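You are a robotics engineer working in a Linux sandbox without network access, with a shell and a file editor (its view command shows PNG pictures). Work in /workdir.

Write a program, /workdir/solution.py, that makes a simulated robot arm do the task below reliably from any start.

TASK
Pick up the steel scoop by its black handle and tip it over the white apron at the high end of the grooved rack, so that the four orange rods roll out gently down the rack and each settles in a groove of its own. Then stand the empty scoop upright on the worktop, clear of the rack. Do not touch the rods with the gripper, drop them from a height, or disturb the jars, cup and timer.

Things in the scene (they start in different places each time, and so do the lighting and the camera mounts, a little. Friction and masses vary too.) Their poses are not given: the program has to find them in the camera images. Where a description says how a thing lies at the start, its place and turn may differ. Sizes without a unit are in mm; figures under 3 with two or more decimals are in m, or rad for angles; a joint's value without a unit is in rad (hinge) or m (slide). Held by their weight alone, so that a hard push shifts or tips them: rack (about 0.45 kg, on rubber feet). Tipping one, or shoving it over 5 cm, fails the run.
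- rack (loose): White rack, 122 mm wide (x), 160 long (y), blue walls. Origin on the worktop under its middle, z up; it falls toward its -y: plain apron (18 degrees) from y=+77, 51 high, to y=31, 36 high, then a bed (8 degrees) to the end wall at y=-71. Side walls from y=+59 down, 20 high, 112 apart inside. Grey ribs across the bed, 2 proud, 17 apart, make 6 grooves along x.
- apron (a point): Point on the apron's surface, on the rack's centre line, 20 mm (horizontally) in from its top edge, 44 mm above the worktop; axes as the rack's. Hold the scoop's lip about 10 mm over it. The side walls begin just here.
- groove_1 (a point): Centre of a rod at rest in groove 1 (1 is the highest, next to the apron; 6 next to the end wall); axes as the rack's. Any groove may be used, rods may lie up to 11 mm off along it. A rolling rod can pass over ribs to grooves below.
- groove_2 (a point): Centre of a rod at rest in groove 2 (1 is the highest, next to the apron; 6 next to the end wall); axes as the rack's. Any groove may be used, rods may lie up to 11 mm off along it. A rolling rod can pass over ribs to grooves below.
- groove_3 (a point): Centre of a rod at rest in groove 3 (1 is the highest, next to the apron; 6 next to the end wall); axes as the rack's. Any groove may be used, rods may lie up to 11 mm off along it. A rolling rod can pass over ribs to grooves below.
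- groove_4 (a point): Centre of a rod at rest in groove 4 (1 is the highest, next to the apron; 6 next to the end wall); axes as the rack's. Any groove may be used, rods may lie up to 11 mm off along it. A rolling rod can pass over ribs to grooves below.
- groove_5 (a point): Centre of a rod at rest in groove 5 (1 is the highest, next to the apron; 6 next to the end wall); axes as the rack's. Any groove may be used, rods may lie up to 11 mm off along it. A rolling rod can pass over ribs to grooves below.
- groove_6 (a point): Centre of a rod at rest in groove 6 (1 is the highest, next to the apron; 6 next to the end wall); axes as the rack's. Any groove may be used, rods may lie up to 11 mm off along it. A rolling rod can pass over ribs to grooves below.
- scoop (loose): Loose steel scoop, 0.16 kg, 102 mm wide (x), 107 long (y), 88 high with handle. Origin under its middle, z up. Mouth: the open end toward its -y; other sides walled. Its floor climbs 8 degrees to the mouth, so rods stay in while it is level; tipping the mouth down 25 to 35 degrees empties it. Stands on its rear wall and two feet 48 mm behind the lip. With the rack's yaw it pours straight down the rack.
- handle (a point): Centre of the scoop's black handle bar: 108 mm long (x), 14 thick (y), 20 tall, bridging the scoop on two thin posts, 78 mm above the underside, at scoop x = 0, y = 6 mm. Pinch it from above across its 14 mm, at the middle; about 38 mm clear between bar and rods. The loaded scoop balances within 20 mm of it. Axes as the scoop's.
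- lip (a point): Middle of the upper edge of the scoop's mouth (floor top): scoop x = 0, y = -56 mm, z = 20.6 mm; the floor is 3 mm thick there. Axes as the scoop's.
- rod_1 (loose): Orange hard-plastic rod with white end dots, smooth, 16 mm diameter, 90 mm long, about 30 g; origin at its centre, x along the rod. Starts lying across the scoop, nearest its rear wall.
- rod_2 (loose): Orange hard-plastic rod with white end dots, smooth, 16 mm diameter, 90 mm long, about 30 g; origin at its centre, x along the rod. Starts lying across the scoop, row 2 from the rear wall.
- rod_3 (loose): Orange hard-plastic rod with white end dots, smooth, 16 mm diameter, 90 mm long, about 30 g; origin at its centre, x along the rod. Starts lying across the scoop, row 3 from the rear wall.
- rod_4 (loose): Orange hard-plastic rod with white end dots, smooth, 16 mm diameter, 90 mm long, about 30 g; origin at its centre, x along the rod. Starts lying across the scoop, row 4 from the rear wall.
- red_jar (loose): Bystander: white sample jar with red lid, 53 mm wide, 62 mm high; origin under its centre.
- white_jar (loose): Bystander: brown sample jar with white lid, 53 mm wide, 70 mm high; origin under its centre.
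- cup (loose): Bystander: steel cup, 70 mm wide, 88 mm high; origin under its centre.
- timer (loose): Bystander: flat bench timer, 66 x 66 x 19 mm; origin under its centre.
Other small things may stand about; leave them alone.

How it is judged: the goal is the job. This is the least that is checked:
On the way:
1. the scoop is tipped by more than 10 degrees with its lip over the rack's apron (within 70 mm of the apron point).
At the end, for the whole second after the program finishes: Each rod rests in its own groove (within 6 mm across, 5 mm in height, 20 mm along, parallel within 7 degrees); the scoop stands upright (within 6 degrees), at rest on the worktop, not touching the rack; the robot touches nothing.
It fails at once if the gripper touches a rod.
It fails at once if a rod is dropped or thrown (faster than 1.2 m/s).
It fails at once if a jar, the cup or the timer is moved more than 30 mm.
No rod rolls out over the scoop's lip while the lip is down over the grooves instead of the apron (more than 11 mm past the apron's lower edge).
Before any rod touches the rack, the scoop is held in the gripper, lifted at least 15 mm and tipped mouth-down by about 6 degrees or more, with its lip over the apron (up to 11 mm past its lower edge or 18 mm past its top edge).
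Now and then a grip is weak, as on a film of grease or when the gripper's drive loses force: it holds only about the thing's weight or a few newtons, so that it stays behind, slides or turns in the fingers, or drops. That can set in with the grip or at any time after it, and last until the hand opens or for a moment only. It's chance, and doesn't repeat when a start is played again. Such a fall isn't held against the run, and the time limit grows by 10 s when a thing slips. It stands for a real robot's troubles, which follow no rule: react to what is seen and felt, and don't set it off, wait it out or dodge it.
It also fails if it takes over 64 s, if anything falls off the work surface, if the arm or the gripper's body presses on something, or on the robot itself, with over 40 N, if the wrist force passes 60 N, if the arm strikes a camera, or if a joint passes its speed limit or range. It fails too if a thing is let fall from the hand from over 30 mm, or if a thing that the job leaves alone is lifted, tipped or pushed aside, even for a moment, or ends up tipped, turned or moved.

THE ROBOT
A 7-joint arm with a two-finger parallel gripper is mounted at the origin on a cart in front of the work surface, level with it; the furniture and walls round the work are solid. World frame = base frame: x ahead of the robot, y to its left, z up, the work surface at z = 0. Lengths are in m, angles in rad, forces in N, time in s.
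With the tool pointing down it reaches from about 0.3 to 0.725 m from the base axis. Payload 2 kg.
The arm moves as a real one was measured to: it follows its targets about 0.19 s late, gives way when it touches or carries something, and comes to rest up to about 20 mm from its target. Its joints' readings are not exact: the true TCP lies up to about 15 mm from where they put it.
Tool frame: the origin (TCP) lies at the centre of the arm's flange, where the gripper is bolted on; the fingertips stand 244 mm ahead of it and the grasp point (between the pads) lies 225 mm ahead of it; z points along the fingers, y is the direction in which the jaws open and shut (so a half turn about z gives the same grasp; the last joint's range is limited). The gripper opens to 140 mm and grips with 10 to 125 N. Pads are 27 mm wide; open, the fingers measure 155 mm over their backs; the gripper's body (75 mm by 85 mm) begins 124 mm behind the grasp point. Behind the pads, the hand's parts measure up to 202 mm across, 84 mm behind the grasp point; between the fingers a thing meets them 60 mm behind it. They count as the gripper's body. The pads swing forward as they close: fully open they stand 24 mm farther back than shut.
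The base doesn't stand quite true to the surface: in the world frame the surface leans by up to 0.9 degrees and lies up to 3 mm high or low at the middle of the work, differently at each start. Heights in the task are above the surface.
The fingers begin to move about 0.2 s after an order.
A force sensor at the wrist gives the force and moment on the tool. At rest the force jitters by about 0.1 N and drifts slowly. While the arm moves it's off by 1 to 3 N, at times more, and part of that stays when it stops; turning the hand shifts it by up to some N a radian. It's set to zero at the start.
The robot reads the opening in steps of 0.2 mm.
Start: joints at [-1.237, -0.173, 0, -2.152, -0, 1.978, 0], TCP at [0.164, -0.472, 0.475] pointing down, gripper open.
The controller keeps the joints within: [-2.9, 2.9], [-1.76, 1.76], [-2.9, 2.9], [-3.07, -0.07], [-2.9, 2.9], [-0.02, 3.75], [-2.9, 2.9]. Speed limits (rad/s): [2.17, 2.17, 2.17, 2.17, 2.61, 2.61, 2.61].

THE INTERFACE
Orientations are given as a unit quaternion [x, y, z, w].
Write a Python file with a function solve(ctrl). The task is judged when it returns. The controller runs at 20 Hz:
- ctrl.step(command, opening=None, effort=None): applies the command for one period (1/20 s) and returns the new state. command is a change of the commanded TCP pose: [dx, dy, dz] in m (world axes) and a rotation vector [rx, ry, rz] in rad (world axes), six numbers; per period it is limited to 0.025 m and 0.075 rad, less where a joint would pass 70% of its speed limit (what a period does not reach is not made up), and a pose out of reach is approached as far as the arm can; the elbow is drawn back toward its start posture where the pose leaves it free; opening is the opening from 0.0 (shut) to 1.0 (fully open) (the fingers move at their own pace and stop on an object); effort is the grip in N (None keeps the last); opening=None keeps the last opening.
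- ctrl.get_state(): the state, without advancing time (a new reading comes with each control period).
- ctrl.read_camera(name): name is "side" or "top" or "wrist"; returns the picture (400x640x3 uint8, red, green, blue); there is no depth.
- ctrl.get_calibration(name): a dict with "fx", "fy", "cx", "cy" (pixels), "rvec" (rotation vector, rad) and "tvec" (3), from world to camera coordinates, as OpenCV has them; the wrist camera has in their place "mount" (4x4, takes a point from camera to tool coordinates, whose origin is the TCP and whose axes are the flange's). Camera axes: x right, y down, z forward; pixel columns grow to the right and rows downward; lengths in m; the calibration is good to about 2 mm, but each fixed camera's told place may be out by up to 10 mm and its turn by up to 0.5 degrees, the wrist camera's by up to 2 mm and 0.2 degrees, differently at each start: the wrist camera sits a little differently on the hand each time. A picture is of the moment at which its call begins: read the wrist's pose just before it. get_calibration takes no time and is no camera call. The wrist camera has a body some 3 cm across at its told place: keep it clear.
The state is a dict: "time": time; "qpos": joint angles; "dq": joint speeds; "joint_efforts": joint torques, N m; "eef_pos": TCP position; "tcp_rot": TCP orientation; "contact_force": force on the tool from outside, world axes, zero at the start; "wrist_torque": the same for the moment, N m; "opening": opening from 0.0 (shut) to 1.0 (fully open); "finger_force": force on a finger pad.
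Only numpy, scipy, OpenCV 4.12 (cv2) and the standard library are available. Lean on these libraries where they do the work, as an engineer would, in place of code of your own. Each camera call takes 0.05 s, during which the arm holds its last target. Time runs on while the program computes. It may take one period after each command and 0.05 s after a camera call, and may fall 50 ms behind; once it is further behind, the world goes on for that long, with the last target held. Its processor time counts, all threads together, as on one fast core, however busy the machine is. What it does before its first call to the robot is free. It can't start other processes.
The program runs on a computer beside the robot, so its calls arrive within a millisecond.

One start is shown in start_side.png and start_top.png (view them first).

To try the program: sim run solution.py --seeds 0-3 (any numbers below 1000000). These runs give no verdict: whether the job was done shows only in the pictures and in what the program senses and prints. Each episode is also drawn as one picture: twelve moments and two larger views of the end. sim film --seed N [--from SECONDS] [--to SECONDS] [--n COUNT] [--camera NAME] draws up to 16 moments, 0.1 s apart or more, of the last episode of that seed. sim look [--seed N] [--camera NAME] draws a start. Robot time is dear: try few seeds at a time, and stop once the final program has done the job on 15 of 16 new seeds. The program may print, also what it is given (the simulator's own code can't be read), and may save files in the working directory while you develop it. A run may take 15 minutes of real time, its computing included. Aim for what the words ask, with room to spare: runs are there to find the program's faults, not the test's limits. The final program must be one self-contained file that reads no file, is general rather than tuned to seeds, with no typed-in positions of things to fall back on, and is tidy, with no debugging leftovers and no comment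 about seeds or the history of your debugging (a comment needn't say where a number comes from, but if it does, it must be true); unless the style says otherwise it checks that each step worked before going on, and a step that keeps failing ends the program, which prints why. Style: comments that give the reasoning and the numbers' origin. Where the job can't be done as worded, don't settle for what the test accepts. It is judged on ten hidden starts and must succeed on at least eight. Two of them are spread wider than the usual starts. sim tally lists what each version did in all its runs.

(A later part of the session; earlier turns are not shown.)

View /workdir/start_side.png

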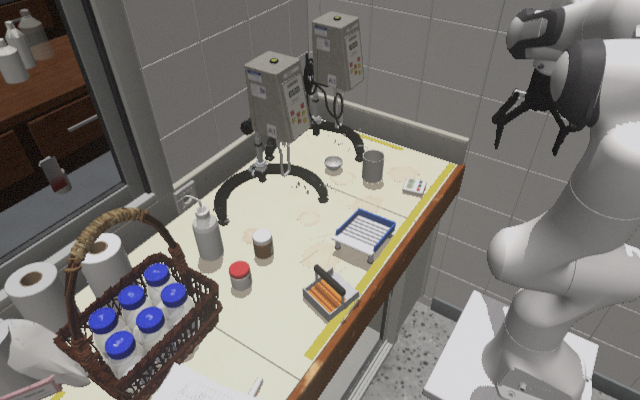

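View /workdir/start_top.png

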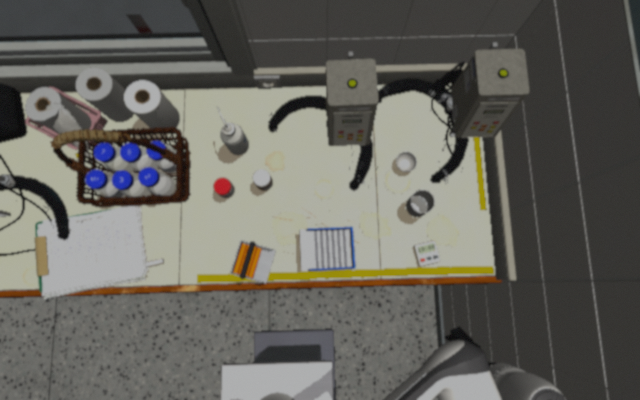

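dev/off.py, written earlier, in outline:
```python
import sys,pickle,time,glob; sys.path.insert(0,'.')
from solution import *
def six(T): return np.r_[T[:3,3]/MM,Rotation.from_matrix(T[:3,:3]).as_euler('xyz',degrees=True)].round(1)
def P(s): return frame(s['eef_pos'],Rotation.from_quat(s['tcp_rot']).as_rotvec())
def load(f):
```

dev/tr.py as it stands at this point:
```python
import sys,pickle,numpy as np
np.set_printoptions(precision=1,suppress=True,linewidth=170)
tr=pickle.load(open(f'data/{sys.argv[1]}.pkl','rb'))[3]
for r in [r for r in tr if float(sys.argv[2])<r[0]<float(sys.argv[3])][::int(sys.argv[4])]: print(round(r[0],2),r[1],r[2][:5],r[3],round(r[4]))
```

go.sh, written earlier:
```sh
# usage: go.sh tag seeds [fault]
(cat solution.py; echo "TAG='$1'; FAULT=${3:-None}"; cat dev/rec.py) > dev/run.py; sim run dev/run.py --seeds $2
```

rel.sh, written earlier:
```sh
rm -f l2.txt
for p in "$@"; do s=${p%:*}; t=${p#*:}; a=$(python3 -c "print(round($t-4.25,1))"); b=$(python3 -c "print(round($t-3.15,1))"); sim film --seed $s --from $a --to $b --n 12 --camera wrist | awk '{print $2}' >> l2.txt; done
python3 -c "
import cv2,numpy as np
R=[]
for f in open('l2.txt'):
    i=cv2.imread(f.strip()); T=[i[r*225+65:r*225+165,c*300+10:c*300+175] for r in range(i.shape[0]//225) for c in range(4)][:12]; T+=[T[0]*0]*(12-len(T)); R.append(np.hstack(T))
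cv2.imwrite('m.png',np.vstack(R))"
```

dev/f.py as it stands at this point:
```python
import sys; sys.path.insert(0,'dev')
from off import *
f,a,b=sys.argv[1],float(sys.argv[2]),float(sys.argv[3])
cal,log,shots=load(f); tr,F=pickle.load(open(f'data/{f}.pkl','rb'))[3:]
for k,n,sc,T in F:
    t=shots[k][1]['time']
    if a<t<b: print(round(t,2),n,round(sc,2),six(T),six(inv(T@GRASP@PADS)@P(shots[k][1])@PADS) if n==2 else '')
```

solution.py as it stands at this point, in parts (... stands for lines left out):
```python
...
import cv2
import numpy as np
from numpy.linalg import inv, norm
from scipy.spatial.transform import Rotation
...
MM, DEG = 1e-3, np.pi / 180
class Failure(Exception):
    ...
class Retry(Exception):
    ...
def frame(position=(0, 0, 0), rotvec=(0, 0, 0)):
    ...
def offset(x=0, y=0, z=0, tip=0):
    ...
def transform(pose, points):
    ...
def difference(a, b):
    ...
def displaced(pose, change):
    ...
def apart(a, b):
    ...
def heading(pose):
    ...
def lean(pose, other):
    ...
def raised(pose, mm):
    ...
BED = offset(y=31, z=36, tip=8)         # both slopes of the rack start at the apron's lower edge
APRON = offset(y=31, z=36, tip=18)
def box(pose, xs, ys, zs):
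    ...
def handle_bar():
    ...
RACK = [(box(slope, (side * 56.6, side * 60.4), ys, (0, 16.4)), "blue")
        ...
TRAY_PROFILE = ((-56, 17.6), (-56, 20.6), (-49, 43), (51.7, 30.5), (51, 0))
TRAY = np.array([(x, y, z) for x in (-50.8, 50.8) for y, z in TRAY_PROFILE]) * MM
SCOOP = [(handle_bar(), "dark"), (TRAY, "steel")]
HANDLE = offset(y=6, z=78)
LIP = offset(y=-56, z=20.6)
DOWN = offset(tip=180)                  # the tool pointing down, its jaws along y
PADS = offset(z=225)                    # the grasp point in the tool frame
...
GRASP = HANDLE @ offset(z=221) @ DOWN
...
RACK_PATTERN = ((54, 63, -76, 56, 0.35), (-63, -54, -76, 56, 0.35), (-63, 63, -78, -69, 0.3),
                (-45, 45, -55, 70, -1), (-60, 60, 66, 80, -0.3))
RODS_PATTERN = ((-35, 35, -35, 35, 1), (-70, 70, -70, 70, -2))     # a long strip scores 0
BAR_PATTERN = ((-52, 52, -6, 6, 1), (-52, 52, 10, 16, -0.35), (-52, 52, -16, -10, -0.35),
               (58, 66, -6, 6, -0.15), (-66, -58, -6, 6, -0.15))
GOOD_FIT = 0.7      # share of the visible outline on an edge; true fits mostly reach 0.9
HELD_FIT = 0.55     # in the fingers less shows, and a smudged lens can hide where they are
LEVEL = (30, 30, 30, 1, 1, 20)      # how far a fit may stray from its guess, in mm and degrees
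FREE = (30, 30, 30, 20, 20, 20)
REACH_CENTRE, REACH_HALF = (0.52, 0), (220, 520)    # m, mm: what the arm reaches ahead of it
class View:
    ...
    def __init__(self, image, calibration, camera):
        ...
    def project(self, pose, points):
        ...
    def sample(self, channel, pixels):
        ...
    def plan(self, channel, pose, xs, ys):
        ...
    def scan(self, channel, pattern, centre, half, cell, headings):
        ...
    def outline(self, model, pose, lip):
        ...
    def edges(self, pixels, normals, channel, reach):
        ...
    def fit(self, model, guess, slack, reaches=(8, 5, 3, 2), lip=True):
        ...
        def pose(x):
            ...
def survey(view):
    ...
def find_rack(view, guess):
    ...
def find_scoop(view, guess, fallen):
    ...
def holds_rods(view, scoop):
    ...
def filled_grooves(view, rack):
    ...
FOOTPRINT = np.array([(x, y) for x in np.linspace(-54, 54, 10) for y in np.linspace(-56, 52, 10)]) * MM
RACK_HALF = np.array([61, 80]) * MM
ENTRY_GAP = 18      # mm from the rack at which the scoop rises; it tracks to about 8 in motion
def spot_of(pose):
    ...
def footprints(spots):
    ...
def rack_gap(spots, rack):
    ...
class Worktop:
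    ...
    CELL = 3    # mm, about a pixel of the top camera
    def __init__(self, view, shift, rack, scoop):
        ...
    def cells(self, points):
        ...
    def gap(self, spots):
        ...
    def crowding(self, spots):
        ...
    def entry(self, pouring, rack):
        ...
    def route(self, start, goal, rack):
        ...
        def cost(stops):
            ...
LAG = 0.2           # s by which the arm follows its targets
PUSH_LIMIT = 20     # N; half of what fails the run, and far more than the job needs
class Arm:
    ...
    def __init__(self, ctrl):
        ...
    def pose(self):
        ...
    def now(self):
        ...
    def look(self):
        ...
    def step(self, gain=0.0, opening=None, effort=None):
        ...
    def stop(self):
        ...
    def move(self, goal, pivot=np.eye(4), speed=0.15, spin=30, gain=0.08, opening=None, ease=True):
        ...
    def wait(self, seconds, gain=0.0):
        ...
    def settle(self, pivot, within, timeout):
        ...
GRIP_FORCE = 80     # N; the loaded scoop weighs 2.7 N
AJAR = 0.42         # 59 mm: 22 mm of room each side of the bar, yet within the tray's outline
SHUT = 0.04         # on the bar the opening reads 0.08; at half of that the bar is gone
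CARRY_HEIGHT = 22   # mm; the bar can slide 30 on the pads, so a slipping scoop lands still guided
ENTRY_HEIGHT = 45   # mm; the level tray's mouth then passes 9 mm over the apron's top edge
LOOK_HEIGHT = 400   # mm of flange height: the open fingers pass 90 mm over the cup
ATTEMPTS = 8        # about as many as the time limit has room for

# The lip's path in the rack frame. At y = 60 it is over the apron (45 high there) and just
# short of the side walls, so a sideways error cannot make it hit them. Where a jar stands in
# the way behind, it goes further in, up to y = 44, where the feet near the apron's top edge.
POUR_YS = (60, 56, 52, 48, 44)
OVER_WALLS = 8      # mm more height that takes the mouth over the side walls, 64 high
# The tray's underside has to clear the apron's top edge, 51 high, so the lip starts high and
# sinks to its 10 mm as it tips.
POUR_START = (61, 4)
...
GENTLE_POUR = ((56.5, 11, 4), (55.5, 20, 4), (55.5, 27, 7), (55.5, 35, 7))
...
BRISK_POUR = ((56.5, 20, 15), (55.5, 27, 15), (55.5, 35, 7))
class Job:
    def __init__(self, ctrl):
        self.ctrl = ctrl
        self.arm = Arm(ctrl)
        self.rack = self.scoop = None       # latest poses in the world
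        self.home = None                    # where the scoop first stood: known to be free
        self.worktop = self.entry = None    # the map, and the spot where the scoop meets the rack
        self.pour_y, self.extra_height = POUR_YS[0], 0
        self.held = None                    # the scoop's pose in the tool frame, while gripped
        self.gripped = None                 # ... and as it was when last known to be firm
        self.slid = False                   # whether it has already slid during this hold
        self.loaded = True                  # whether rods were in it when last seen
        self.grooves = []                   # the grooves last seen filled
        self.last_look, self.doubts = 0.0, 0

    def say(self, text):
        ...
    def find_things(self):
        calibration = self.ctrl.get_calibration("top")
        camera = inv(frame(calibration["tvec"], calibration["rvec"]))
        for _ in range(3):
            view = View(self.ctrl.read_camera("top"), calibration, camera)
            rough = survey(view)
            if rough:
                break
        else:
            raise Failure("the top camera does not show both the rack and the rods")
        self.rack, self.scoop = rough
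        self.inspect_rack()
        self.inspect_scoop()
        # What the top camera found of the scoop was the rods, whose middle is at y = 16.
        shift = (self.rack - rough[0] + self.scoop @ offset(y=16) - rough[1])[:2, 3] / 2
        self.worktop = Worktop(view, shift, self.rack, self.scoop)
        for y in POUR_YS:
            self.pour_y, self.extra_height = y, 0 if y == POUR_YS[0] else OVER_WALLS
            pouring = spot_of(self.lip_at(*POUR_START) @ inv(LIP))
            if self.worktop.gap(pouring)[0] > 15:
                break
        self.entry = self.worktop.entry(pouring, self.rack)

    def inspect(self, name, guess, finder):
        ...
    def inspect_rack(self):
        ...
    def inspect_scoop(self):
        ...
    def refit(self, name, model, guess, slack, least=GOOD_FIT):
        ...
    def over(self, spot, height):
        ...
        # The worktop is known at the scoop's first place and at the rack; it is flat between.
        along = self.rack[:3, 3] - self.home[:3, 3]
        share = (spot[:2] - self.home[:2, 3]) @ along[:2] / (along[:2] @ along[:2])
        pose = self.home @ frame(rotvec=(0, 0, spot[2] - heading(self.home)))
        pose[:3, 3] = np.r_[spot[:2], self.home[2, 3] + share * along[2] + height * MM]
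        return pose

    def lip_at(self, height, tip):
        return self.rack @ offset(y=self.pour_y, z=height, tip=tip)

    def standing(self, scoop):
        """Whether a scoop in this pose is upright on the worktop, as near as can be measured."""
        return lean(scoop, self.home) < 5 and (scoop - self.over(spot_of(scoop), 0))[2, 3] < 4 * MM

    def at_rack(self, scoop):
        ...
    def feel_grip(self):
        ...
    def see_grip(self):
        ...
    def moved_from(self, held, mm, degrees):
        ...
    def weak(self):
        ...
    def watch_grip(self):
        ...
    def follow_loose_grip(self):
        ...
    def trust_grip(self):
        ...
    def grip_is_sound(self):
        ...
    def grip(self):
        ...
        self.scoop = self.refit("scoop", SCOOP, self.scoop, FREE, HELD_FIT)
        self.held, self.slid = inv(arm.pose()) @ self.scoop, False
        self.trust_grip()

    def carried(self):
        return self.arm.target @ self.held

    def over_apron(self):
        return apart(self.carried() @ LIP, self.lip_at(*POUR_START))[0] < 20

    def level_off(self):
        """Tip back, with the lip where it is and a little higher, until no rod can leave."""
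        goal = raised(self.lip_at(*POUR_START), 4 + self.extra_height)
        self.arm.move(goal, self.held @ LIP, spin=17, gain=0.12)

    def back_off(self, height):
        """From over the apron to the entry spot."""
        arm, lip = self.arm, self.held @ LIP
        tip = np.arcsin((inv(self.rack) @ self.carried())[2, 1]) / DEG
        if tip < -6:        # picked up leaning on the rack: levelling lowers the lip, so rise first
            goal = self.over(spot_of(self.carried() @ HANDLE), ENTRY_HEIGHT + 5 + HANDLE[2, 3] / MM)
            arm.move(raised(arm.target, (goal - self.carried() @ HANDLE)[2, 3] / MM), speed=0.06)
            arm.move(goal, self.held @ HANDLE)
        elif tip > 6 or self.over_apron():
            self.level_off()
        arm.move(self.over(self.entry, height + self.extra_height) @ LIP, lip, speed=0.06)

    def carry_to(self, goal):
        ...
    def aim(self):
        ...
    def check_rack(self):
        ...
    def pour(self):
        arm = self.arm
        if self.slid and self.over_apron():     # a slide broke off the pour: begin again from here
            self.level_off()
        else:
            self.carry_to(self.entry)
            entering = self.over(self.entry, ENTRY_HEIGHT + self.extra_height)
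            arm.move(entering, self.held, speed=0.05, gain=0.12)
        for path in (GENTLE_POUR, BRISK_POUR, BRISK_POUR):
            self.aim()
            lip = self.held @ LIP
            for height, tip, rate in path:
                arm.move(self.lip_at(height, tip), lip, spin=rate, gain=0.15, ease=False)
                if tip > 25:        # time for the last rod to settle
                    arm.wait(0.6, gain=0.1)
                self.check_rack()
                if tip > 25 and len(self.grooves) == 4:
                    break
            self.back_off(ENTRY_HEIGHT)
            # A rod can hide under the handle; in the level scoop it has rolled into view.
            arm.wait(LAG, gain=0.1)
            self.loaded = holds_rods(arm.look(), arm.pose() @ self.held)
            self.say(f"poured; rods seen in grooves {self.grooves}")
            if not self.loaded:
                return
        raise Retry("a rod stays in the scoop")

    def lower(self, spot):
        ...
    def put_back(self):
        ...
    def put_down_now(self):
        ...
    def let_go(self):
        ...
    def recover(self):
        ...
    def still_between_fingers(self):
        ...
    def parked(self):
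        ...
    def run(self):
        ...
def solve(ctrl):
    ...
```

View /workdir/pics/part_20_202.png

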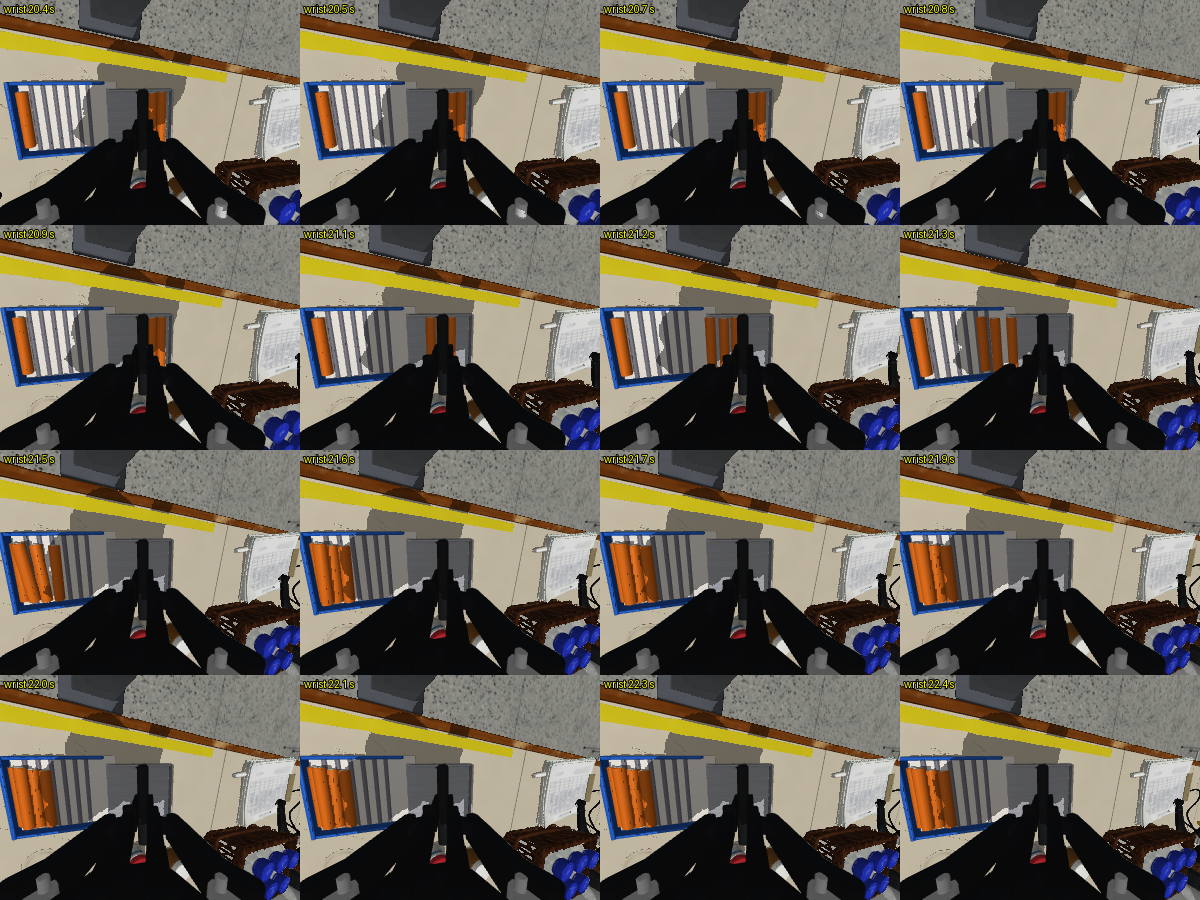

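```bash
cd /workdir; cat > dev/exp.py <<'E'

import pickle
def solve(ctrl):
    job=Job(ctrl); arm=job.arm; job.find_things()
    for _ in range(5):
        try:
            job.grip(); job.carry_to(job.entry); arm.move(job.over(job.entry,45),job.held,speed=.05,gain=.12); job.aim(); break
        except Retry as e: print(e); job.put_down_now() if job.held is not None else 0; job.let_go()
    lip=job.held@LIP; shots=[]; done=[]; trace=[]
    class Go(Exception): pass
    def watch():
        v=arm.look(); S=arm.pose()@job.held; L=inv(job.rack)@S@LIP; tip=np.degrees(np.arcsin(L[2,1]))
        trace.append((arm.state['time'],*(L[:3,3]/MM),tip,*arm.state['contact_force']))
        if tip>12.5 and job.grooves and v.plan('orange',S@offset(z=22),[-30,-25],np.arange(-22,-8,2)).mean()>.2: print('release',np.round(trace[-1],1)); raise Go
    try:
        for k,(y,z,tip,secs) in enumerate(PATH):
            if k==1: arm.watch=watch
            goal=job.rack@offset(y=y,z=z,tip=tip); d,a=apart(arm.target@lip,goal)
            arm.move(goal,lip,speed=max(d,1e-3)*MM/secs,spin=max(a,1e-3)/secs,gain=.15 if secs>.3 else 0,ease=False)
            job.check_rack(); job.grooves=job.grooves or ([0] if k>0 else [])
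    except Go: pass
    arm.watch=None
    for _ in range(16):
        t=arm.now(); T=arm.pose(); shots.append((t,T,ctrl.read_camera('wrist')))
    arm.wait(.5); job.check_rack(); print(job.grooves)
    pickle.dump((arm.calibration,job.rack,job.held,shots,trace),open(f'data/x_{TAG}_{abs(ctrl.get_calibration("top")["tvec"][0])*1e6%1e5:.0f}.pkl','wb'))
E
cat > dev/ex.sh <<'E'
(cat solution.py; echo "TAG='$1'; PATH=$3"; cat dev/exp.py) > dev/run.py; sim run dev/run.py --seeds $2 | grep -v -e drawn -e printed
E
cat > dev/ky.py <<'E'
import sys; sys.path.insert(0,'dev')
from off import *
R=[]
for f in sorted(glob.glob('data/x_'+sys.argv[1]+'*.pkl')):
    cal,K,H,shots,trace=pickle.load(open(f,'rb')); row=[]; lead=[]
    for t,T,im in shots[:13]:
        v=View(im,cal,T@cal['mount']); v.channels['c']=im
        row.append(v.plan('c',K@BED@offset(z=9),np.arange(62,-62,-1.),np.arange(60,-112,-1.))[:,:,::-1])
        ys=np.arange(-83,60.); p=v.plan('orange',K@BED@offset(z=9),[-25,0,25],ys).mean(1)>.5
        lead.append(int(ys[p.argmax()]) if p.any() else 99)
    print(f,lead,'v',(-np.diff(lead)/50).round(2).tolist())
    r=np.hstack(row).copy(); cv2.putText(r,f[7:-4],(2,12),0,.45,(0,0,255),1); R.append(r)
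    if len(sys.argv)>2: print(np.round(trace,1))
cv2.imwrite('m.png',np.vstack(R))
E
bash dev/ex.sh A 202 "((60,56.5,11,1.75),(60,56,13,.5),(60,55.5,23,2.5))"
bash dev/ex.sh B 202 "((60,56.5,11,1.75),(55,55,13,.6),(45,51.5,16,1),(45,50,23,2))"
bash dev/ex.sh C 202 "((60,56.5,11,1.75),(54,55,13,.6),(44,52.5,15,1),(44,52.5,15,.4),(57,54,15,.1),(57,54,15,.5),(57,53,23,2))"
python3 dev/ky.py '' 1
```

View /workdir/m.png

```text
seed 202: ran (22.47 s, 0.22 s of it while the program computed)
  peaks (forces smoothed over 0.04 s; joint_speed as a share of its limit): {'wrist_N': 3.4, 'joint_speed': 0.35}
    release [19.8 -0.4 59.3 56.1 22.  -1.  -0.4 -2.7]
    [3, 4, 5, 6]
1 run
seed 202: ran (28.8 s, 0.2 s of it while the program computed)
  peaks (forces smoothed over 0.04 s; joint_speed as a share of its limit): {'wrist_N': 3.31, 'joint_speed': 0.35}
    the scoop moved in the fingers
    release [26.1 -0.5 43.9 51.1 21.9 -0.8 -0.5 -2.5]
    [3, 4, 5, 6]
1 run
seed 202: ran (24.73 s, 0.18 s of it while the program computed)
  peaks (forces smoothed over 0.04 s; joint_speed as a share of its limit): {'wrist_N': 3.4, 'joint_speed': 0.35}
    release [22.  -2.1 57.4 55.  22.4 -1.3 -0.3 -2.6]
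    [4, 5, 6]
1 run
data/x_A_77928.pkl [99, 56, 39, 19, -3, -21, -43, -64, -83, -83, -83, -83, -83] v [0.86, 0.34, 0.4, 0.44, 0.36, 0.44, 0.42, 0.38, 0.0, 0.0, 0.0, 0.0]
[[16.7  0.5 60.  56.9 10.6 -1.  -0.3 -2.6]
 [16.8  0.5 59.5 56.7 10.8 -1.2 -0.3 -2.6]
 [16.9  0.4 59.7 56.6 11.1 -0.8 -0.2 -2.3]
 [17.   0.3 60.2 56.8 11.4 -1.3 -0.2 -2.4]
 [17.1  0.2 60.2 57.  11.8 -1.1 -0.3 -2.3]
 [17.2  0.1 60.  57.2 12.3 -1.  -0.7 -2.7]
 [17.4  0.3 59.9 57.9 12.7 -0.7 -1.1 -2.5]
 [17.5  0.4 59.4 57.7 12.9 -0.6 -0.6 -2.7]
 [17.6  0.4 59.8 57.5 13.2 -0.8 -0.8 -2.5]
 [17.7  0.3 60.3 57.3 13.5 -0.7 -0.6 -2.7]
 [17.8  0.2 60.5 57.2 13.9 -0.8 -0.4 -2.7]
 [17.9  0.1 60.4 57.2 14.3 -0.8 -0.5 -2.3]
 [18.   0.  60.2 57.1 14.7 -1.  -0.4 -2.4]
 [18.1 -0.  60.  57.1 15.1 -1.2 -0.2 -2.5]
 [18.2 -0.1 59.9 57.  15.5 -1.  -0.2 -2.6]
 [18.3 -0.1 59.9 57.  15.9 -1.1 -0.4 -2.7]
 [18.4 -0.1 59.9 56.9 16.4 -1.  -0.1 -2.9]
 [18.5 -0.1 59.9 56.8 16.8 -0.7 -0.4 -2.9]
 [18.6 -0.2 59.9 56.8 17.2 -0.6 -0.1 -2.3]
 [18.7 -0.2 59.8 56.7 17.6 -0.8 -0.3 -2.9]
 [18.8 -0.2 59.8 56.6 18.  -0.8 -0.6 -2.8]
 [18.9 -0.2 59.7 56.6 18.4 -1.  -0.5 -2.6]
 [19.  -0.2 59.7 56.5 18.8 -0.7 -0.4 -2.7]
 [19.1 -0.2 59.6 56.5 19.2 -0.6 -0.4 -2.8]
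 [19.2 -0.3 59.5 56.4 19.6 -1.  -0.6 -2.6]
 [19.3 -0.3 59.5 56.4 20.  -0.8 -0.8 -2.8]
 [19.4 -0.3 59.4 56.3 20.4 -0.9 -0.6 -2.5]
 [19.5 -0.3 59.4 56.3 20.8 -1.  -0.2 -2.6]
 [19.6 -0.4 59.3 56.2 21.2 -1.  -0.4 -2.8]
 [19.7 -0.4 59.3 56.2 21.6 -0.8 -0.5 -2.8]
 [19.8 -0.4 59.3 56.1 22.  -1.  -0.4 -2.7]]
data/x_B_77928.pkl [44, 29, 11, -12, -23, -39, -56, -75, -83, -83, -83, -83, -83] v [0.3, 0.36, 0.46, 0.22, 0.32, 0.34, 0.38, 0.16, 0.0, 0.0, 0.0, 0.0]
[[22.4  0.9 60.1 57.5 10.7 -0.9 -0.5 -2.8]
 [22.5  0.9 59.7 57.3 10.9 -0.9 -0.4 -2.9]
 [22.6  0.9 59.5 57.1 11.2 -1.  -0.2 -2.7]
 [22.7  0.8 59.3 57.1 11.5 -0.8 -0.1 -2. ]
 [22.8  0.7 58.5 57.1 11.8 -0.8 -0.2 -2.2]
 [22.9  0.5 57.5 57.  12.1 -0.9 -0.6 -2.6]
 [23.   0.2 56.4 56.7 12.5 -0.6 -0.3 -2.5]
 [23.2  0.  55.2 56.8 12.8 -0.8 -0.7 -2.6]
 [23.2  0.1 54.4 56.5 13.  -1.  -0.6 -2.8]
 [23.4  0.1 54.4 56.2 13.1 -0.9 -0.2 -2.5]
 [23.4  0.1 54.1 55.9 13.4 -0.8 -0.2 -2.6]
 [23.6 -0.  53.3 55.5 13.7 -1.  -0.2 -2.6]
 [23.6 -0.1 52.1 55.1 14.  -0.8 -0.2 -2.3]
 [23.8 -0.2 50.7 54.6 14.3 -0.8 -0.2 -2.7]
 [23.8 -0.2 49.5 54.1 14.6 -0.9 -0.3 -2.4]
 [24.  -0.2 48.3 53.7 14.9 -0.5 -0.5 -2.7]
 [24.  -0.2 47.2 53.2 15.2 -0.6 -0.6 -2.7]
 [24.2 -0.2 46.1 52.8 15.6 -0.6 -0.6 -2.6]
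 [24.3  0.4 44.6 52.6 16.1 -0.3 -0.4 -2.6]
 [24.4  0.5 43.9 52.3 16.2 -0.7 -0.6 -2.8]
 [24.5  0.6 44.1 52.2 16.4 -0.5 -0.3 -2.8]
 [24.6  0.5 44.6 52.3 16.7 -0.7 -0.2 -2.7]
 [24.7  0.4 44.7 52.3 17.  -0.5 -0.4 -2.6]
 [24.8  0.2 44.6 52.4 17.4 -0.6  0.1 -2.6]
 [24.9  0.1 44.4 52.3 17.7 -0.8 -0.5 -2.6]
 [25.  -0.  44.2 52.2 18.1 -0.9 -0.2 -2.9]
 [25.1 -0.1 44.1 52.1 18.4 -0.9 -0.3 -2.8]
 [25.2 -0.2 44.1 52.  18.8 -0.6 -0.2 -2.6]
 [25.3 -0.2 44.  51.9 19.1 -1.1 -0.7 -2.8]
 [25.4 -0.2 44.  51.7 19.5 -1.  -0.6 -2.6]
 [25.5 -0.3 44.  51.6 19.8 -1.2 -0.5 -2.5]
 [25.6 -0.3 44.  51.5 20.2 -1.  -0.5 -2.2]
 [25.7 -0.3 43.9 51.4 20.5 -1.  -0.6 -2.5]
 [25.8 -0.3 43.8 51.3 20.8 -0.8 -0.4 -2.2]
 [25.9 -0.4 43.8 51.2 21.2 -1.1 -0.4 -2.4]
 [26.  -0.4 43.8 51.1 21.5 -0.9 -0.4 -2.4]
 [26.1 -0.5 43.9 51.1 21.9 -0.8 -0.5 -2.5]]
data/x_C_77928.pkl [99, 48, 30, 9, -13, -32, -59, -83, -83, -83, -83, -83, -83] v [1.02, 0.36, 0.42, 0.44, 0.38, 0.54, 0.48, 0.0, 0.0, 0.0, 0.0, 0.0]
[[16.7  0.6 60.2 57.4 10.6 -0.8 -0.1 -2.4]
 [16.8  0.5 59.9 57.2 10.9 -1.1 -0.3 -2.5]
 [16.9  0.5 59.5 57.  11.2 -0.8 -0.3 -2.6]
 [17.   0.3 59.1 56.8 11.5 -1.3 -0.3 -2.4]
 [17.1  0.3 58.  56.8 11.8 -1.2  0.1 -2.2]
 [17.2  0.3 56.8 56.7 12.2 -0.8 -0.6 -2.6]
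 [17.3  0.1 55.6 56.4 12.5 -0.5 -0.9 -2.3]
 [17.4  0.3 54.3 56.5 12.8 -0.6 -0.7 -2.6]
 [17.5  0.4 53.4 56.1 12.9 -0.7 -0.7 -2.3]
 [17.6  0.5 53.1 55.8 13.1 -0.9 -0.5 -2.6]
 [17.7  0.5 52.7 55.5 13.2 -0.5 -0.5 -2.7]
 [17.8  0.4 51.9 55.3 13.4 -0.8 -0.5 -2.6]
 [17.9  0.2 50.7 55.  13.6 -0.9 -0.3 -2.3]
 [18.   0.1 49.5 54.7 13.8 -1.   0.  -2.8]
 [18.1 -0.  48.2 54.3 14.1 -0.9 -0.1 -2.6]
 [18.2 -0.1 47.  54.  14.3 -0.8 -0.6 -2.3]
 [18.3 -0.2 45.9 53.7 14.5 -1.2 -0.3 -2.7]
 [18.4 -0.2 44.8 53.3 14.7 -0.8  0.  -2.5]
 [18.6  0.3 43.4 52.9 15.  -0.7 -0.3 -2.5]
 [18.7  0.3 42.6 52.7 15.  -0.7 -0.5 -2.8]
 [18.8  0.3 42.5 52.6 15.  -0.8 -0.5 -2.7]
 [18.9  0.3 42.6 52.6 15.  -0.8 -0.6 -2.8]
 [19.   0.4 43.  52.6 15.  -0.6 -0.5 -2.5]
 [19.1  0.4 43.7 52.9 15.  -0.7 -0.5 -2.5]
 [19.2  0.7 44.5 52.9 15.  -0.7 -1.2 -2.8]
 [19.4  2.5 50.5 53.  15.2 -0.9 -0.6 -2.5]
 [19.5  3.5 54.4 53.  15.3 -1.1  0.1 -2.4]
 [19.6  3.9 55.9 53.1 15.3 -0.9 -0.5 -2.8]
 [19.7  3.9 56.1 53.1 15.3 -0.7 -0.5 -2.7]
 [19.8  3.9 56.1 53.  15.3 -0.9 -0.7 -2.6]
 [19.9  4.  56.2 53.1 15.3 -0.9 -0.8 -2.6]
 [20.   3.8 56.2 52.8 15.3 -0.9 -0.7 -2.6]
 [20.1  3.9 56.4 52.9 15.4 -1.  -0.7 -2.4]
 [20.2  4.  56.6 52.9 15.5 -0.7 -0.3 -2.9]
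 [20.3  4.1 56.3 53.  15.7 -0.6 -0.7 -2.9]
 [20.4  3.7 55.9 53.  15.9 -0.7 -0.9 -2.3]
 [20.5  2.6 55.8 52.9 16.2 -0.6 -0.3 -2.4]
 [20.6  1.2 55.8 52.7 16.6 -0.9 -0.5 -2.4]
 [20.7 -0.4 56.1 52.5 17.  -0.8 -0.3 -2.6]
 [20.8 -1.7 56.5 52.3 17.3 -0.6 -0.3 -2.2]
 [20.9 -2.8 57.  52.2 17.7 -1.  -0.6 -2.4]
 [21.  -3.7 57.4 52.2 18.2 -1.1 -0.7 -2.8]
 [21.1 -4.2 57.7 52.6 18.6 -0.4 -0.2 -2.6]
 [21.2 -4.4 57.8 53.5 19.1 -1.  -0.4 -2.5]
 [21.3 -4.3 57.9 54.7 19.5 -0.5 -0.6 -2.3]
 [21.4 -4.2 58.  55.9 19.9 -0.8 -0.5 -2.3]
 [21.5 -4.1 58.1 57.  20.3 -1.2 -0.4 -2.6]
 [21.6 -3.8 58.1 57.5 20.7 -1.1 -0.7 -2.7]
 [21.7 -3.4 58.  57.3 21.2 -1.2 -0.7 -2.5]
 [21.8 -3.  57.8 56.7 21.6 -1.1 -0.5 -3.1]
 [21.9 -2.5 57.5 55.8 22.  -1.2 -0.5 -2.9]
 [22.  -2.1 57.4 55.  22.4 -1.3 -0.3 -2.6]]
```

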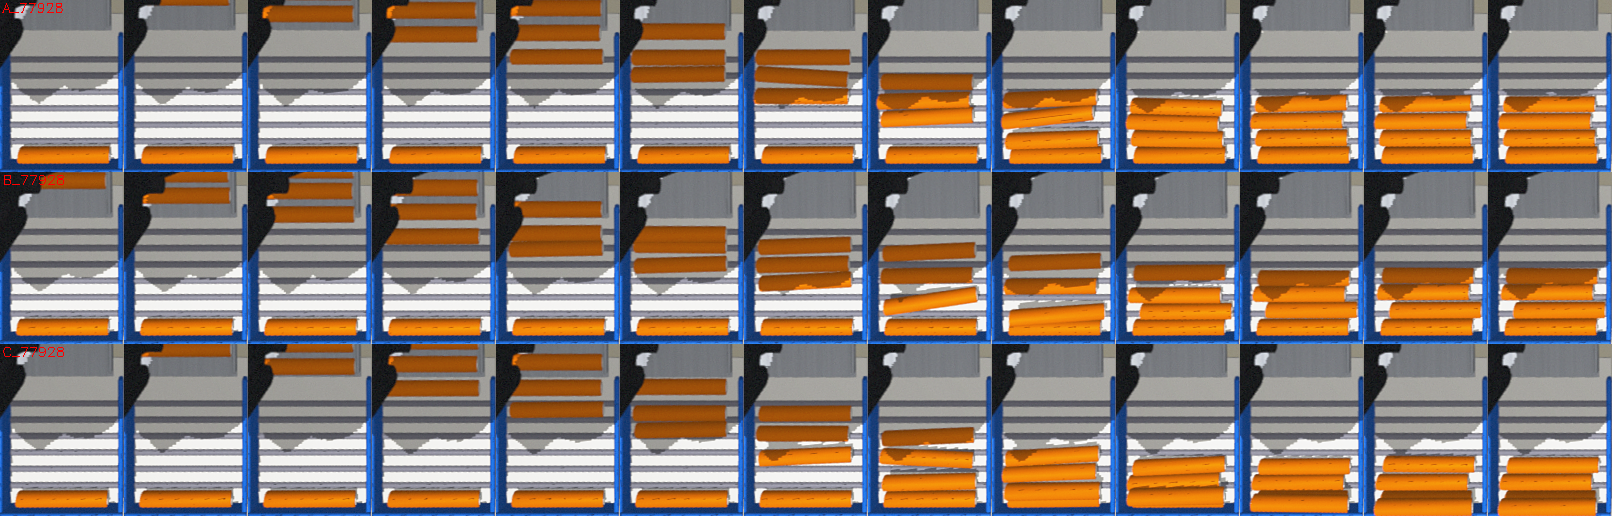

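```bash
cd /workdir; python3 - <<'E'
s=open('solution.py').read()
def rep(a,b):
    global s
    assert s.count(a)==1,(s.count(a),a)
    s=s.replace(a,b)
def between(a,b,new):
    global s
    i=s.index(a); j=s.index(b,i); s=s[:i]+new+s[j:]
between("# The lip's path in the rack frame.","class Job",'''# The lip's path, in mm in the rack frame. It starts at y = 60, over the apron and just short
# of the side walls, so that a sideways error on arriving cannot make it hit them. Where a jar
# stands in the way behind, it starts further in; at y = 44 the feet near the apron's top edge.
START_YS = (60, 56, 52, 48, 44)
OVER_WALLS = 8      # mm more height that takes the mouth over the side walls, 64 high
# The tray's underside has to clear the apron's top edge, 51 high, so the lip starts high and
# sinks to 10 mm over the apron only as it tips.
START_HEIGHT, START_TIP = 61, 4
# Stages: (lip y, lip height, tip, degrees per second). The front rod leaves at about 10 degrees.
# The feet show through the floor and hold the other three back until 17 to 22; they then come
# together, and fast enough to climb on one another. So by then the lip has gone on to the foot
# of the apron, which takes a fifth off their speed, and the side walls guide them from the start.
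GENTLE_POUR = ((60, 56.5, 11, 4), (54, 55, 13, 3.5), (44, 52, 16, 3.5), (44, 49.5, 19, 3.5),
               (44, 49.5, 26, 4), (44, 49.5, 35, 6))
# A slow rod can stop at the feet. Once it has rolled back, a quicker tip gives it more run-up.
BRISK_POUR = ((60, 56.5, 20, 15), (60, 55.5, 26, 15), (60, 55.5, 35, 6))


''')
s=s.replace("POUR_YS","START_YS").replace("self.pour_y","self.start_y").replace("self.lip_at(*POUR_START)","self.lip_at()")
rep('''    def lip_at(self, height, tip):
        return self.rack @ offset(y=self.start_y, z=height, tip=tip)''','''    def lip_at(self, y=START_YS[0], height=START_HEIGHT, tip=START_TIP):
        """A pose of the lip on its path; by default, where the pour starts."""
        return self.rack @ offset(y=min(y, self.start_y), z=height, tip=tip)''')
between("    def over_apron","    def back_off",'''    def tip(self):
        return np.arcsin((inv(self.rack) @ self.carried())[2, 1]) / DEG

    def over_apron(self):
        x, y, _ = (inv(self.rack) @ self.carried() @ LIP)[:3, 3] / MM
        return abs(x) < 10 and y < 70

    def level_off(self):
        """Leave the side walls, then tip back over the apron until no rod can roll out."""
        lip, height = self.held @ LIP, START_HEIGHT + 4 + self.extra_height
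        self.arm.move(self.lip_at(height=height, tip=self.tip()), lip, speed=0.05, gain=0.12)
        self.arm.move(self.lip_at(height=height), lip, spin=17, gain=0.12)

''')
rep('''        tip = np.arcsin((inv(self.rack) @ self.carried())[2, 1]) / DEG
        if tip < -6:        #''','''        if self.tip() < -6:     #''')
rep("elif tip > 6 or self.over_apron():","elif self.over_apron():")
rep('''            for height, tip, rate in path:
                arm.move(self.lip_at(height, tip),''','''            for y, height, tip, rate in path:
                arm.move(self.lip_at(y, height, tip),''')
open('solution.py','w').write(s)
E
bash dev/go.sh h 202; bash dev/go.sh h 100-101; bash dev/rel.sh 202:0 >/dev/null 2>&1; true
```

```text
seed 202: ran (32.62 s, 0.27 s of it while the program computed)
  peaks (forces smoothed over 0.04 s; joint_speed as a share of its limit): {'wrist_N': 3.37, 'joint_speed': 0.35}
  printed:
     25.0 s: poured; rods seen in grooves [3, 4, 5, 6]
     31.2 s: done: rods in grooves [3, 4, 5, 6], the scoop upright and clear of the rack
    entry [ 3.6 97.8] min gap 76.3282
    saved h_77928 inspect_scoop@2.9 grip@5.2 pour@9.3 carry_to@9.3 aim@12.0 back_off@22.4 put_back@25.0 carry_to@25.0 let_go@29.0 inspect_scoop@30.0
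    min fit rack 0.86 scoop 0.94
seed 202 drawn, picture: /workdir/pics/film_33_202.png
1 run
seed 100: ran (53.46 s, 0.61 s of it while the program computed)
  peaks (forces smoothed over 0.04 s; joint_speed as a share of its limit): {'wrist_N': 6.0, 'joint_speed': 0.24}
  printed:
      9.7 s: the grip lost its force
     23.9 s: the scoop moved in the fingers
     24.1 s: it is held firmly again; going on with its new place in the fingers
     25.2 s: the scoop moved in the fingers
     43.6 s: poured; rods seen in grooves [3, 4, 5, 6]
     51.8 s: done: rods in grooves [3, 4, 5, 6], the scoop upright and clear of the rack
    entry [ 3.8 98.3] min gap 53.43416
    saved h_17863 inspect_scoop@2.6 grip@5.5 pour@9.6 carry_to@9.6 recover@9.7 put_down_now@9.9 let_go@11.2 grip@11.6 pour@13.8 carry_to@13.8 aim@18.6 recover@23.9 pour@24.1 recover@25.2 put_down_now@25.4 back_off@25.4 let_go@28.5 grip@29.0 pour@29.6 carry_to@29.6 aim@30.9 back_off@40.9 put_back@43.6 carry_to@43.6 let_go@49.6 inspect_scoop@50.7
    min fit rack 0.84 scoop 0.84
seed 101: ran (34.9 s, 1.1 s of it while the program computed)
  peaks (forces smoothed over 0.04 s; joint_speed as a share of its limit): {'wrist_N': 3.08, 'joint_speed': 0.24}
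  printed:
     26.4 s: poured; rods seen in grooves [3, 4, 5, 6]
     33.1 s: done: rods in grooves [3, 4, 5, 6], the scoop upright and clear of the rack
    entry [ 2.2 98.9] min gap 48.10553
    saved h_77618 inspect_scoop@3.4 grip@6.0 pour@10.0 carry_to@10.0 aim@13.6 back_off@23.6 put_back@26.4 carry_to@26.4 let_go@30.9 inspect_scoop@32.0
    min fit rack 0.81 scoop 0.90
seed 100 drawn, picture: /workdir/pics/film_35_100.png
seed 101 drawn, picture: /workdir/pics/film_35_101.png
2 run
```

```bash
cd /workdir; python3 dev/f.py h_17863 23 25.6;  python3 dev/tr.py h_77928 15 25 4; cat > dev/z3.py <<'E'
import sys; sys.path.insert(0,'dev')
from off import *
f=sys.argv[1]; cal,log,shots=load(f); tr,F=pickle.load(open(f'data/{f}.pkl','rb'))[3:]; I=[]
for t in map(float,sys.argv[2:]):
    k,n,sc,T=min([x for x in F if x[1]==2],key=lambda x:abs(shots[x[0]][1]['time']-t)); s=shots[k]
    i=cv2.resize(s[2][135:315,210:390,::-1],None,fx=3.5,fy=3.5,interpolation=cv2.INTER_CUBIC); cv2.putText(i,'%.2f'%s[1]['time'],(5,20),0,.7,(0,0,255),2)
    v=V(cal,s)
    for p,q,nn,ch in v.outline(SCOOP,T,False):
        for u in q: cv2.circle(i,tuple(((u-[210,135]+.5)*3.5).astype(int).tolist()),1,(0,255,0),-1)
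    I.append(i)
cv2.imwrite('m.png',np.vstack([np.hstack(I[k:k+3]) for k in(0,3)]))
E
python3 dev/z3.py h_17863 23.4 23.8 24.05 24.8 25.15 25.35
```

View /workdir/m.png

```text
23.08 2 0.94 [ 543.8 -169.7   54.7    9.7   -0.7  -19.4] [-0.8 -0.7 -1.3 -0.3  0.2 -0.1]
23.28 2 0.9 [ 543.9 -169.9   56.2   10.3   -0.7  -19.3] [-0.9 -0.7 -1.4 -0.3  0.1 -0. ]
23.48 2 0.9 [ 544.3 -171.9   56.6   11.    -0.6  -19.3] [-0.9 -0.7 -1.6 -0.3  0.1 -0.1]
23.63 5 0.99 [ 507.1 -284.1    9.5   -0.9   -0.4  -19.4] 
23.73 2 0.89 [ 544.  -177.3   59.    11.2   -2.5  -19.7] [ 1.8 -0.7  1.7  0.4 -2.  -0. ]
23.83 2 0.88 [ 544.4 -179.    58.2   11.5   -2.8  -19.8] [ 1.8 -0.7  1.3  0.3 -2.4 -0. ]
23.93 2 0.89 [ 544.2 -179.9   58.    11.7   -2.7  -19.8] [ 1.8 -0.6  1.4  0.4 -2.3 -0. ]
24.03 2 0.86 [ 544.  -180.4   57.6   11.9   -2.4  -19.7] [ 1.6 -0.6  1.3  0.4 -2.1  0. ]
24.23 2 0.87 [ 544.1 -180.9   57.4   12.    -2.4  -19.7] [ 1.5 -0.6  1.1  0.4 -2.1  0. ]
24.43 2 0.88 [ 543.9 -176.2   59.7   12.3   -1.9  -19.2] [ 1.6 -0.7  1.2  0.4 -2.1  0. ]
24.63 2 0.92 [ 548.2 -168.3   65.7   12.7   -1.1  -18.2] [ 1.5 -0.6  1.1  0.5 -2.   0. ]
24.83 2 0.94 [ 550.5 -167.3   66.    12.2   -0.8  -18.1] [ 1.5 -0.7  1.2  0.5 -2.  -0.1]
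25.03 2 0.94 [ 543.3 -167.6   58.7    8.7    2.7  -18. ] [-0.9 -0.8 -1.5 -0.1  0.2 -0.1]
25.13 2 0.93 [ 541.5 -165.6   57.3    6.4    3.1  -18.3] [-0.7 -0.7 -1.3 -0.1  0.  -0.2]
25.23 2 0.95 [ 542.8 -161.1   56.2    5.4    3.3  -18.4] [-0.8 -0.7 -1.4 -0.1  0.1 -0.1]
25.33 2 0.94 [ 543.6 -159.5   55.6    5.1    3.3  -18.5] [-0.8 -0.8 -1.5 -0.1  0.1 -0.1]
25.48 2 0.95 [ 543.6 -160.3   55.4    5.     3.3  -18.6] [-0.8 -0.8 -1.5 -0.2  0.2 -0.1]
15.09 [ 2.6 61.6 61.1  3.7 -0.3  0.5] [ 1.1  0.1 -0.4 -0.2  1. ] [-1.1 -0.6 -3.2] 79
15.34 [ 1.7 60.1 61.1  3.8 -0.2  0.2] [ 1.1  0.1 -0.3 -0.2  1. ] [-0.7 -0.9 -2.6] 79
15.69 [ 0.5 59.8 60.5  4.  -0.1  0.1] [ 1.2  0.  -0.6 -0.1  1.1] [-0.8 -0.3 -3.2] 79
15.94 [-0.5 60.6 60.6  4.7 -0.1 -0.4] [ 1.1  0.1 -0.4 -0.2  1. ] [-0.9 -0.4 -2.7] 79
16.19 [-0.8 59.8 59.9  5.7  0.  -0.3] [ 1.2 -0.  -0.5 -0.2  1. ] [-0.9 -0.2 -2.3] 79
16.49 [-0.5 59.7 58.9  7.1  0.  -0.1] [ 1.2 -0.  -0.6 -0.1  1. ] [-0.8 -0.2 -2.6] 79
16.74 [-0.3 59.9 58.2  8.2  0.   0.1] [ 1.1 -0.  -0.5 -0.1  1. ] [-1.1 -0.2 -2.5] 79
16.99 [-0.2 59.7 57.7  9.1  0.   0.1] [ 1.1 -0.  -0.5 -0.2  1. ] [-1.2 -0.1 -2.6] 79
17.29 [-0.2 59.7 57.4 10.2  0.   0.1] [ 1.1  0.  -0.2 -0.2  1. ] [-0.8 -0.7 -2.7] 79
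17.59 [ 0.8 59.8 56.9 11.1 -0.3  0. ] [ 1.1  0.  -0.2 -0.2  1. ] [-0.8 -0.5 -2.6] 79
17.89 [ 0.8 56.4 57.1 11.2 -0.3  0.2] [ 1.2 -0.2 -0.5 -1.   0.9] [-0.7 -0.3 -2.2] 81
18.19 [ 0.7 52.5 56.7 12.1 -0.2  0.1] [ 1.2 -0.2 -0.5 -1.1  0.8] [-0.7 -0.8 -2. ] 82
18.49 [ 0.8 51.3 55.5 12.8 -0.2  0.1] [ 1.2 -0.2 -0.6 -1.1  0.8] [-0.5 -0.3 -2.4] 82
18.74 [ 0.4 48.  54.6 13.6 -0.3  0.1] [ 1.1 -0.2 -0.5 -1.1  0.7] [-1.  -0.5 -2.3] 82
19.04 [ 0.5 43.4 53.  14.7 -0.9  0.1] [ 1.  -0.2 -0.5 -1.1  0.6] [-0.4 -0.3 -2.6] 82
19.34 [ 0.5 41.4 51.9 15.6 -0.8  0.1] [ 1.  -0.2 -0.5 -1.2  0.7] [-0.7 -0.4 -2.4] 82
19.59 [ 0.3 41.9 51.5 16.5 -0.7  0.1] [ 1.  -0.2 -0.5 -1.1  0.6] [-1.1 -0.4 -3. ] 82
19.84 [ 0.1 41.6 50.8 17.4 -0.6  0. ] [ 1.  -0.2 -0.4 -1.1  0.6] [-0.7 -0.5 -2.4] 82
20.19 [ 0.9 42.2 50.3 18.4 -0.4  0. ] [ 1.1 -0.3 -0.6 -1.1  0.7] [-0.8 -0.6 -2.6] 82
20.44 [ 0.9 42.9 50.5 19.2 -0.4  0. ] [ 1.1 -0.2 -0.5 -1.1  0.7] [-0.7 -0.8 -2.4] 82
20.74 [ 0.4 42.3 50.7 20.4 -0.4  0. ] [ 1.  -0.2 -0.5 -1.2  0.6] [-1.2 -0.5 -2.7] 82
20.99 [ 0.3 42.3 50.5 21.4 -0.3  0. ] [ 1.1 -0.3 -0.5 -1.2  0.7] [-1.1 -0.7 -2.8] 82
21.24 [ 0.3 42.4 50.8 22.3 -0.3  0. ] [ 1.  -0.2 -0.1 -1.4  0.7] [-1.1 -0.3 -1.9] 82
21.54 [ 1.2 42.1 51.6 23.5 -0.8 -0.1] [ 0.9 -0.3 -0.5 -1.3  0.3] [-1.2 -0.4 -2. ] 82
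21.79 [ 0.9 42.  51.  24.5 -0.7 -0.1] [ 1.  -0.3 -0.6 -1.3  0.4] [-1.  -0.9 -1.8] 82
22.04 [ 0.9 41.3 49.5 25.  -0.7 -0.1] [ 1.  -0.3 -0.7 -1.3  0.3] [-1.  -0.7 -2. ] 82
22.34 [ 1.5 42.5 49.5 25.  -0.7 -0. ] [ 1.  -0.3 -0.6 -1.3  0.3] [-0.9 -0.4 -2. ] 82
22.64 [ 3.  43.7 50.6 25.2 -1.  -0.1] [ 1.  -0.3 -0.7 -1.3  0.3] [-0.9 -1.1 -2. ] 82
22.94 [ 6.  55.3 55.4 25.7 -1.   1.2] [ 1.  -0.3 -0.6 -1.3  0.3] [-0.3 -0.  -2.1] 82
23.19 [ 8.3 62.7 61.5 25.8 -0.9  1.1] [ 1.  -0.3 -0.8 -1.2  0.3] [-0.6 -0.9 -1.8] 82
23.44 [ 5.  64.9 67.1 24.1  0.2  0.8] [ 1.  -0.3 -0.8 -1.3  0.3] [-0.7 -1.6 -1.4] 82
23.74 [ 2.3 66.3 67.9 16.7  1.1  0.5] [ 1.  -0.3 -0.8 -1.1  0.4] [-0.8 -0.4 -2.2] 82
23.99 [ 0.4 69.6 67.   9.8  1.   0.3] [ 1.  -0.3 -0.8 -1.1  0.3] [-1.   0.1 -2. ] 82
24.24 [-2.3 70.1 65.6  5.5  0.6  0.1] [ 1.  -0.3 -0.9 -1.1  0.3] [-0.6  0.1 -1.5] 82
24.54 [-2.5 67.9 65.1  3.6  0.2 -0.3] [ 1.1 -0.2 -0.9 -1.1  0.4] [-0.2 -1.7 -1.9] 82
24.79 [ 0.5 88.1 65.3  1.4 -0.3 -0.4] [ 1.1 -0.2 -1.  -1.   0.4] [-0.5  0.9 -2.1] 82
```

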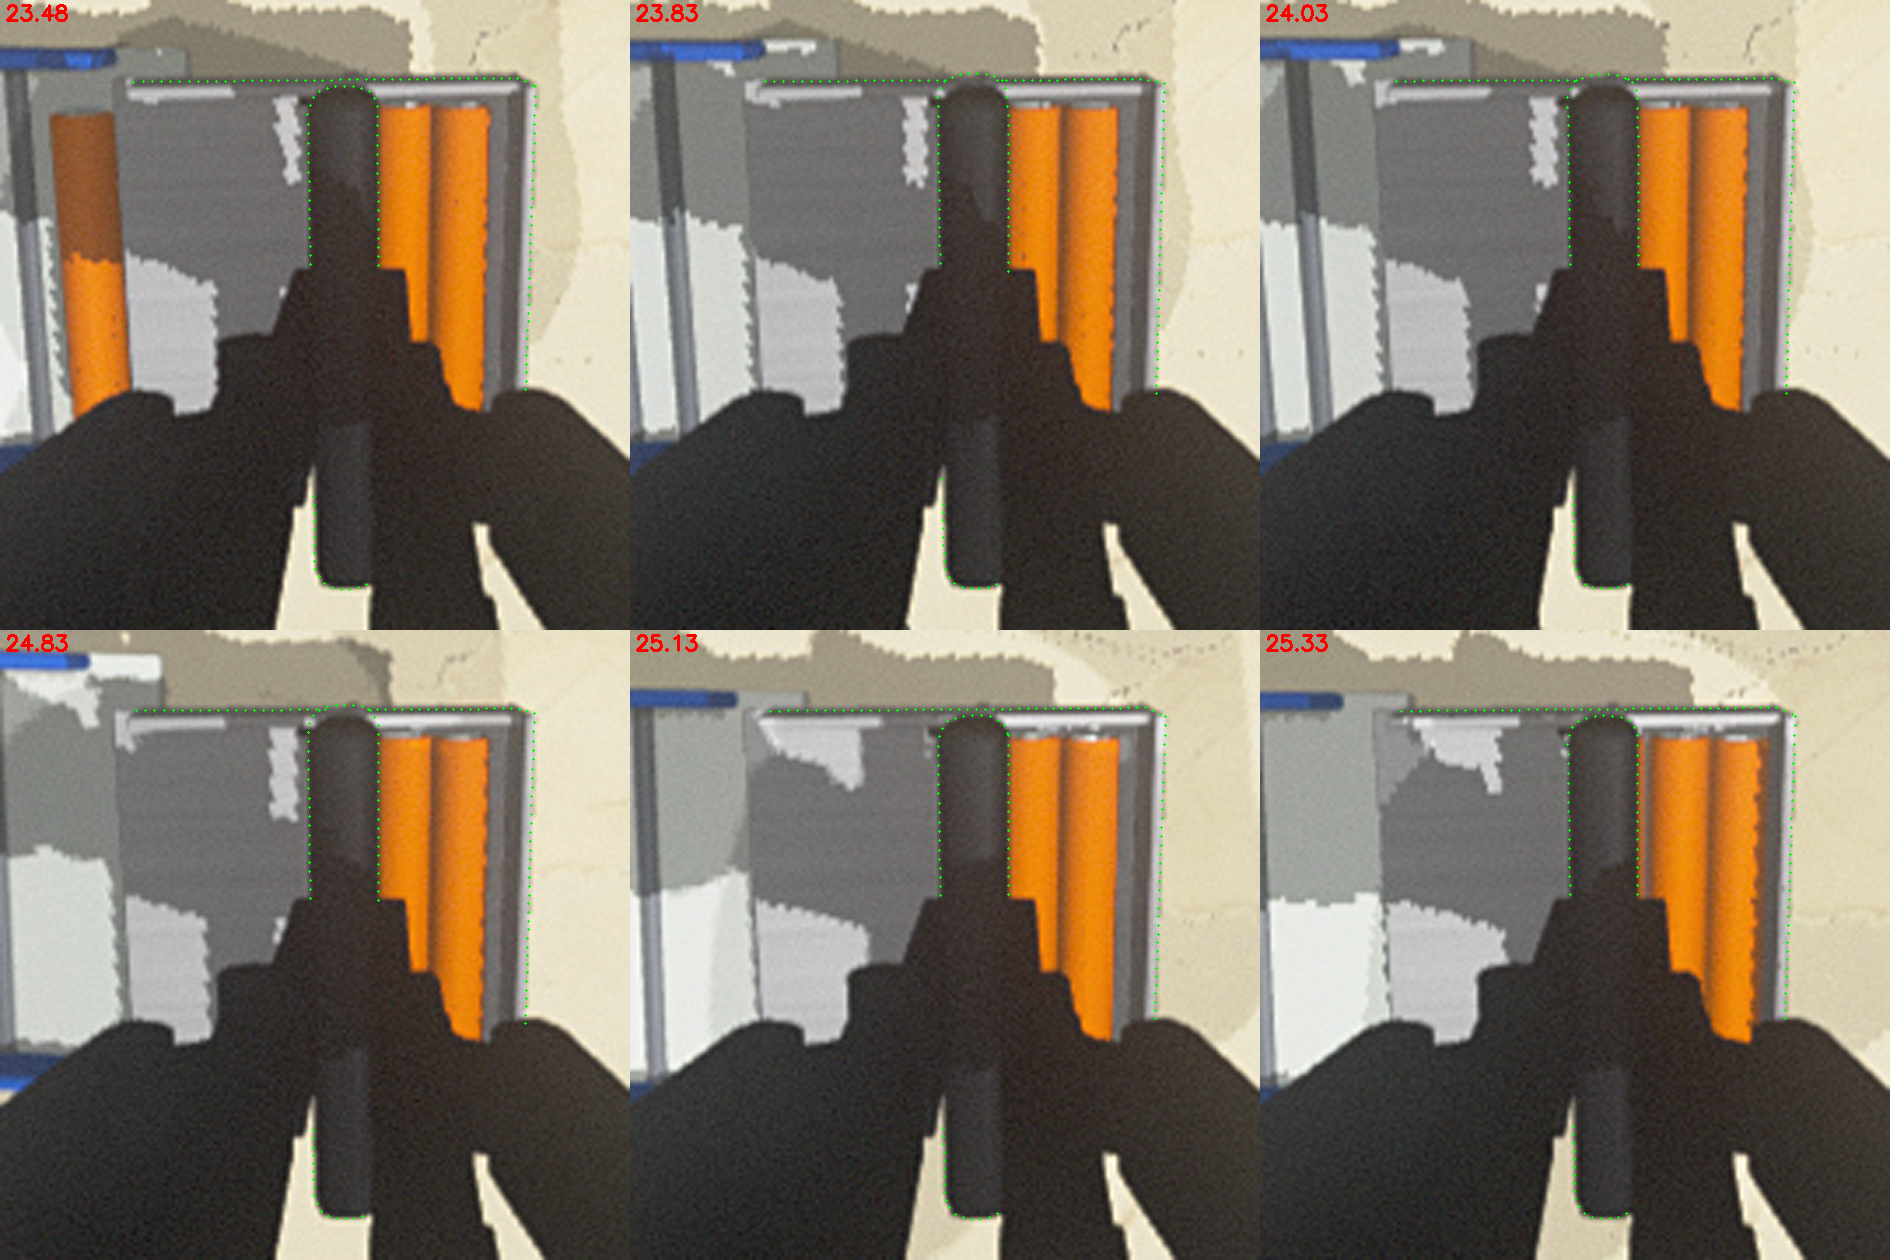

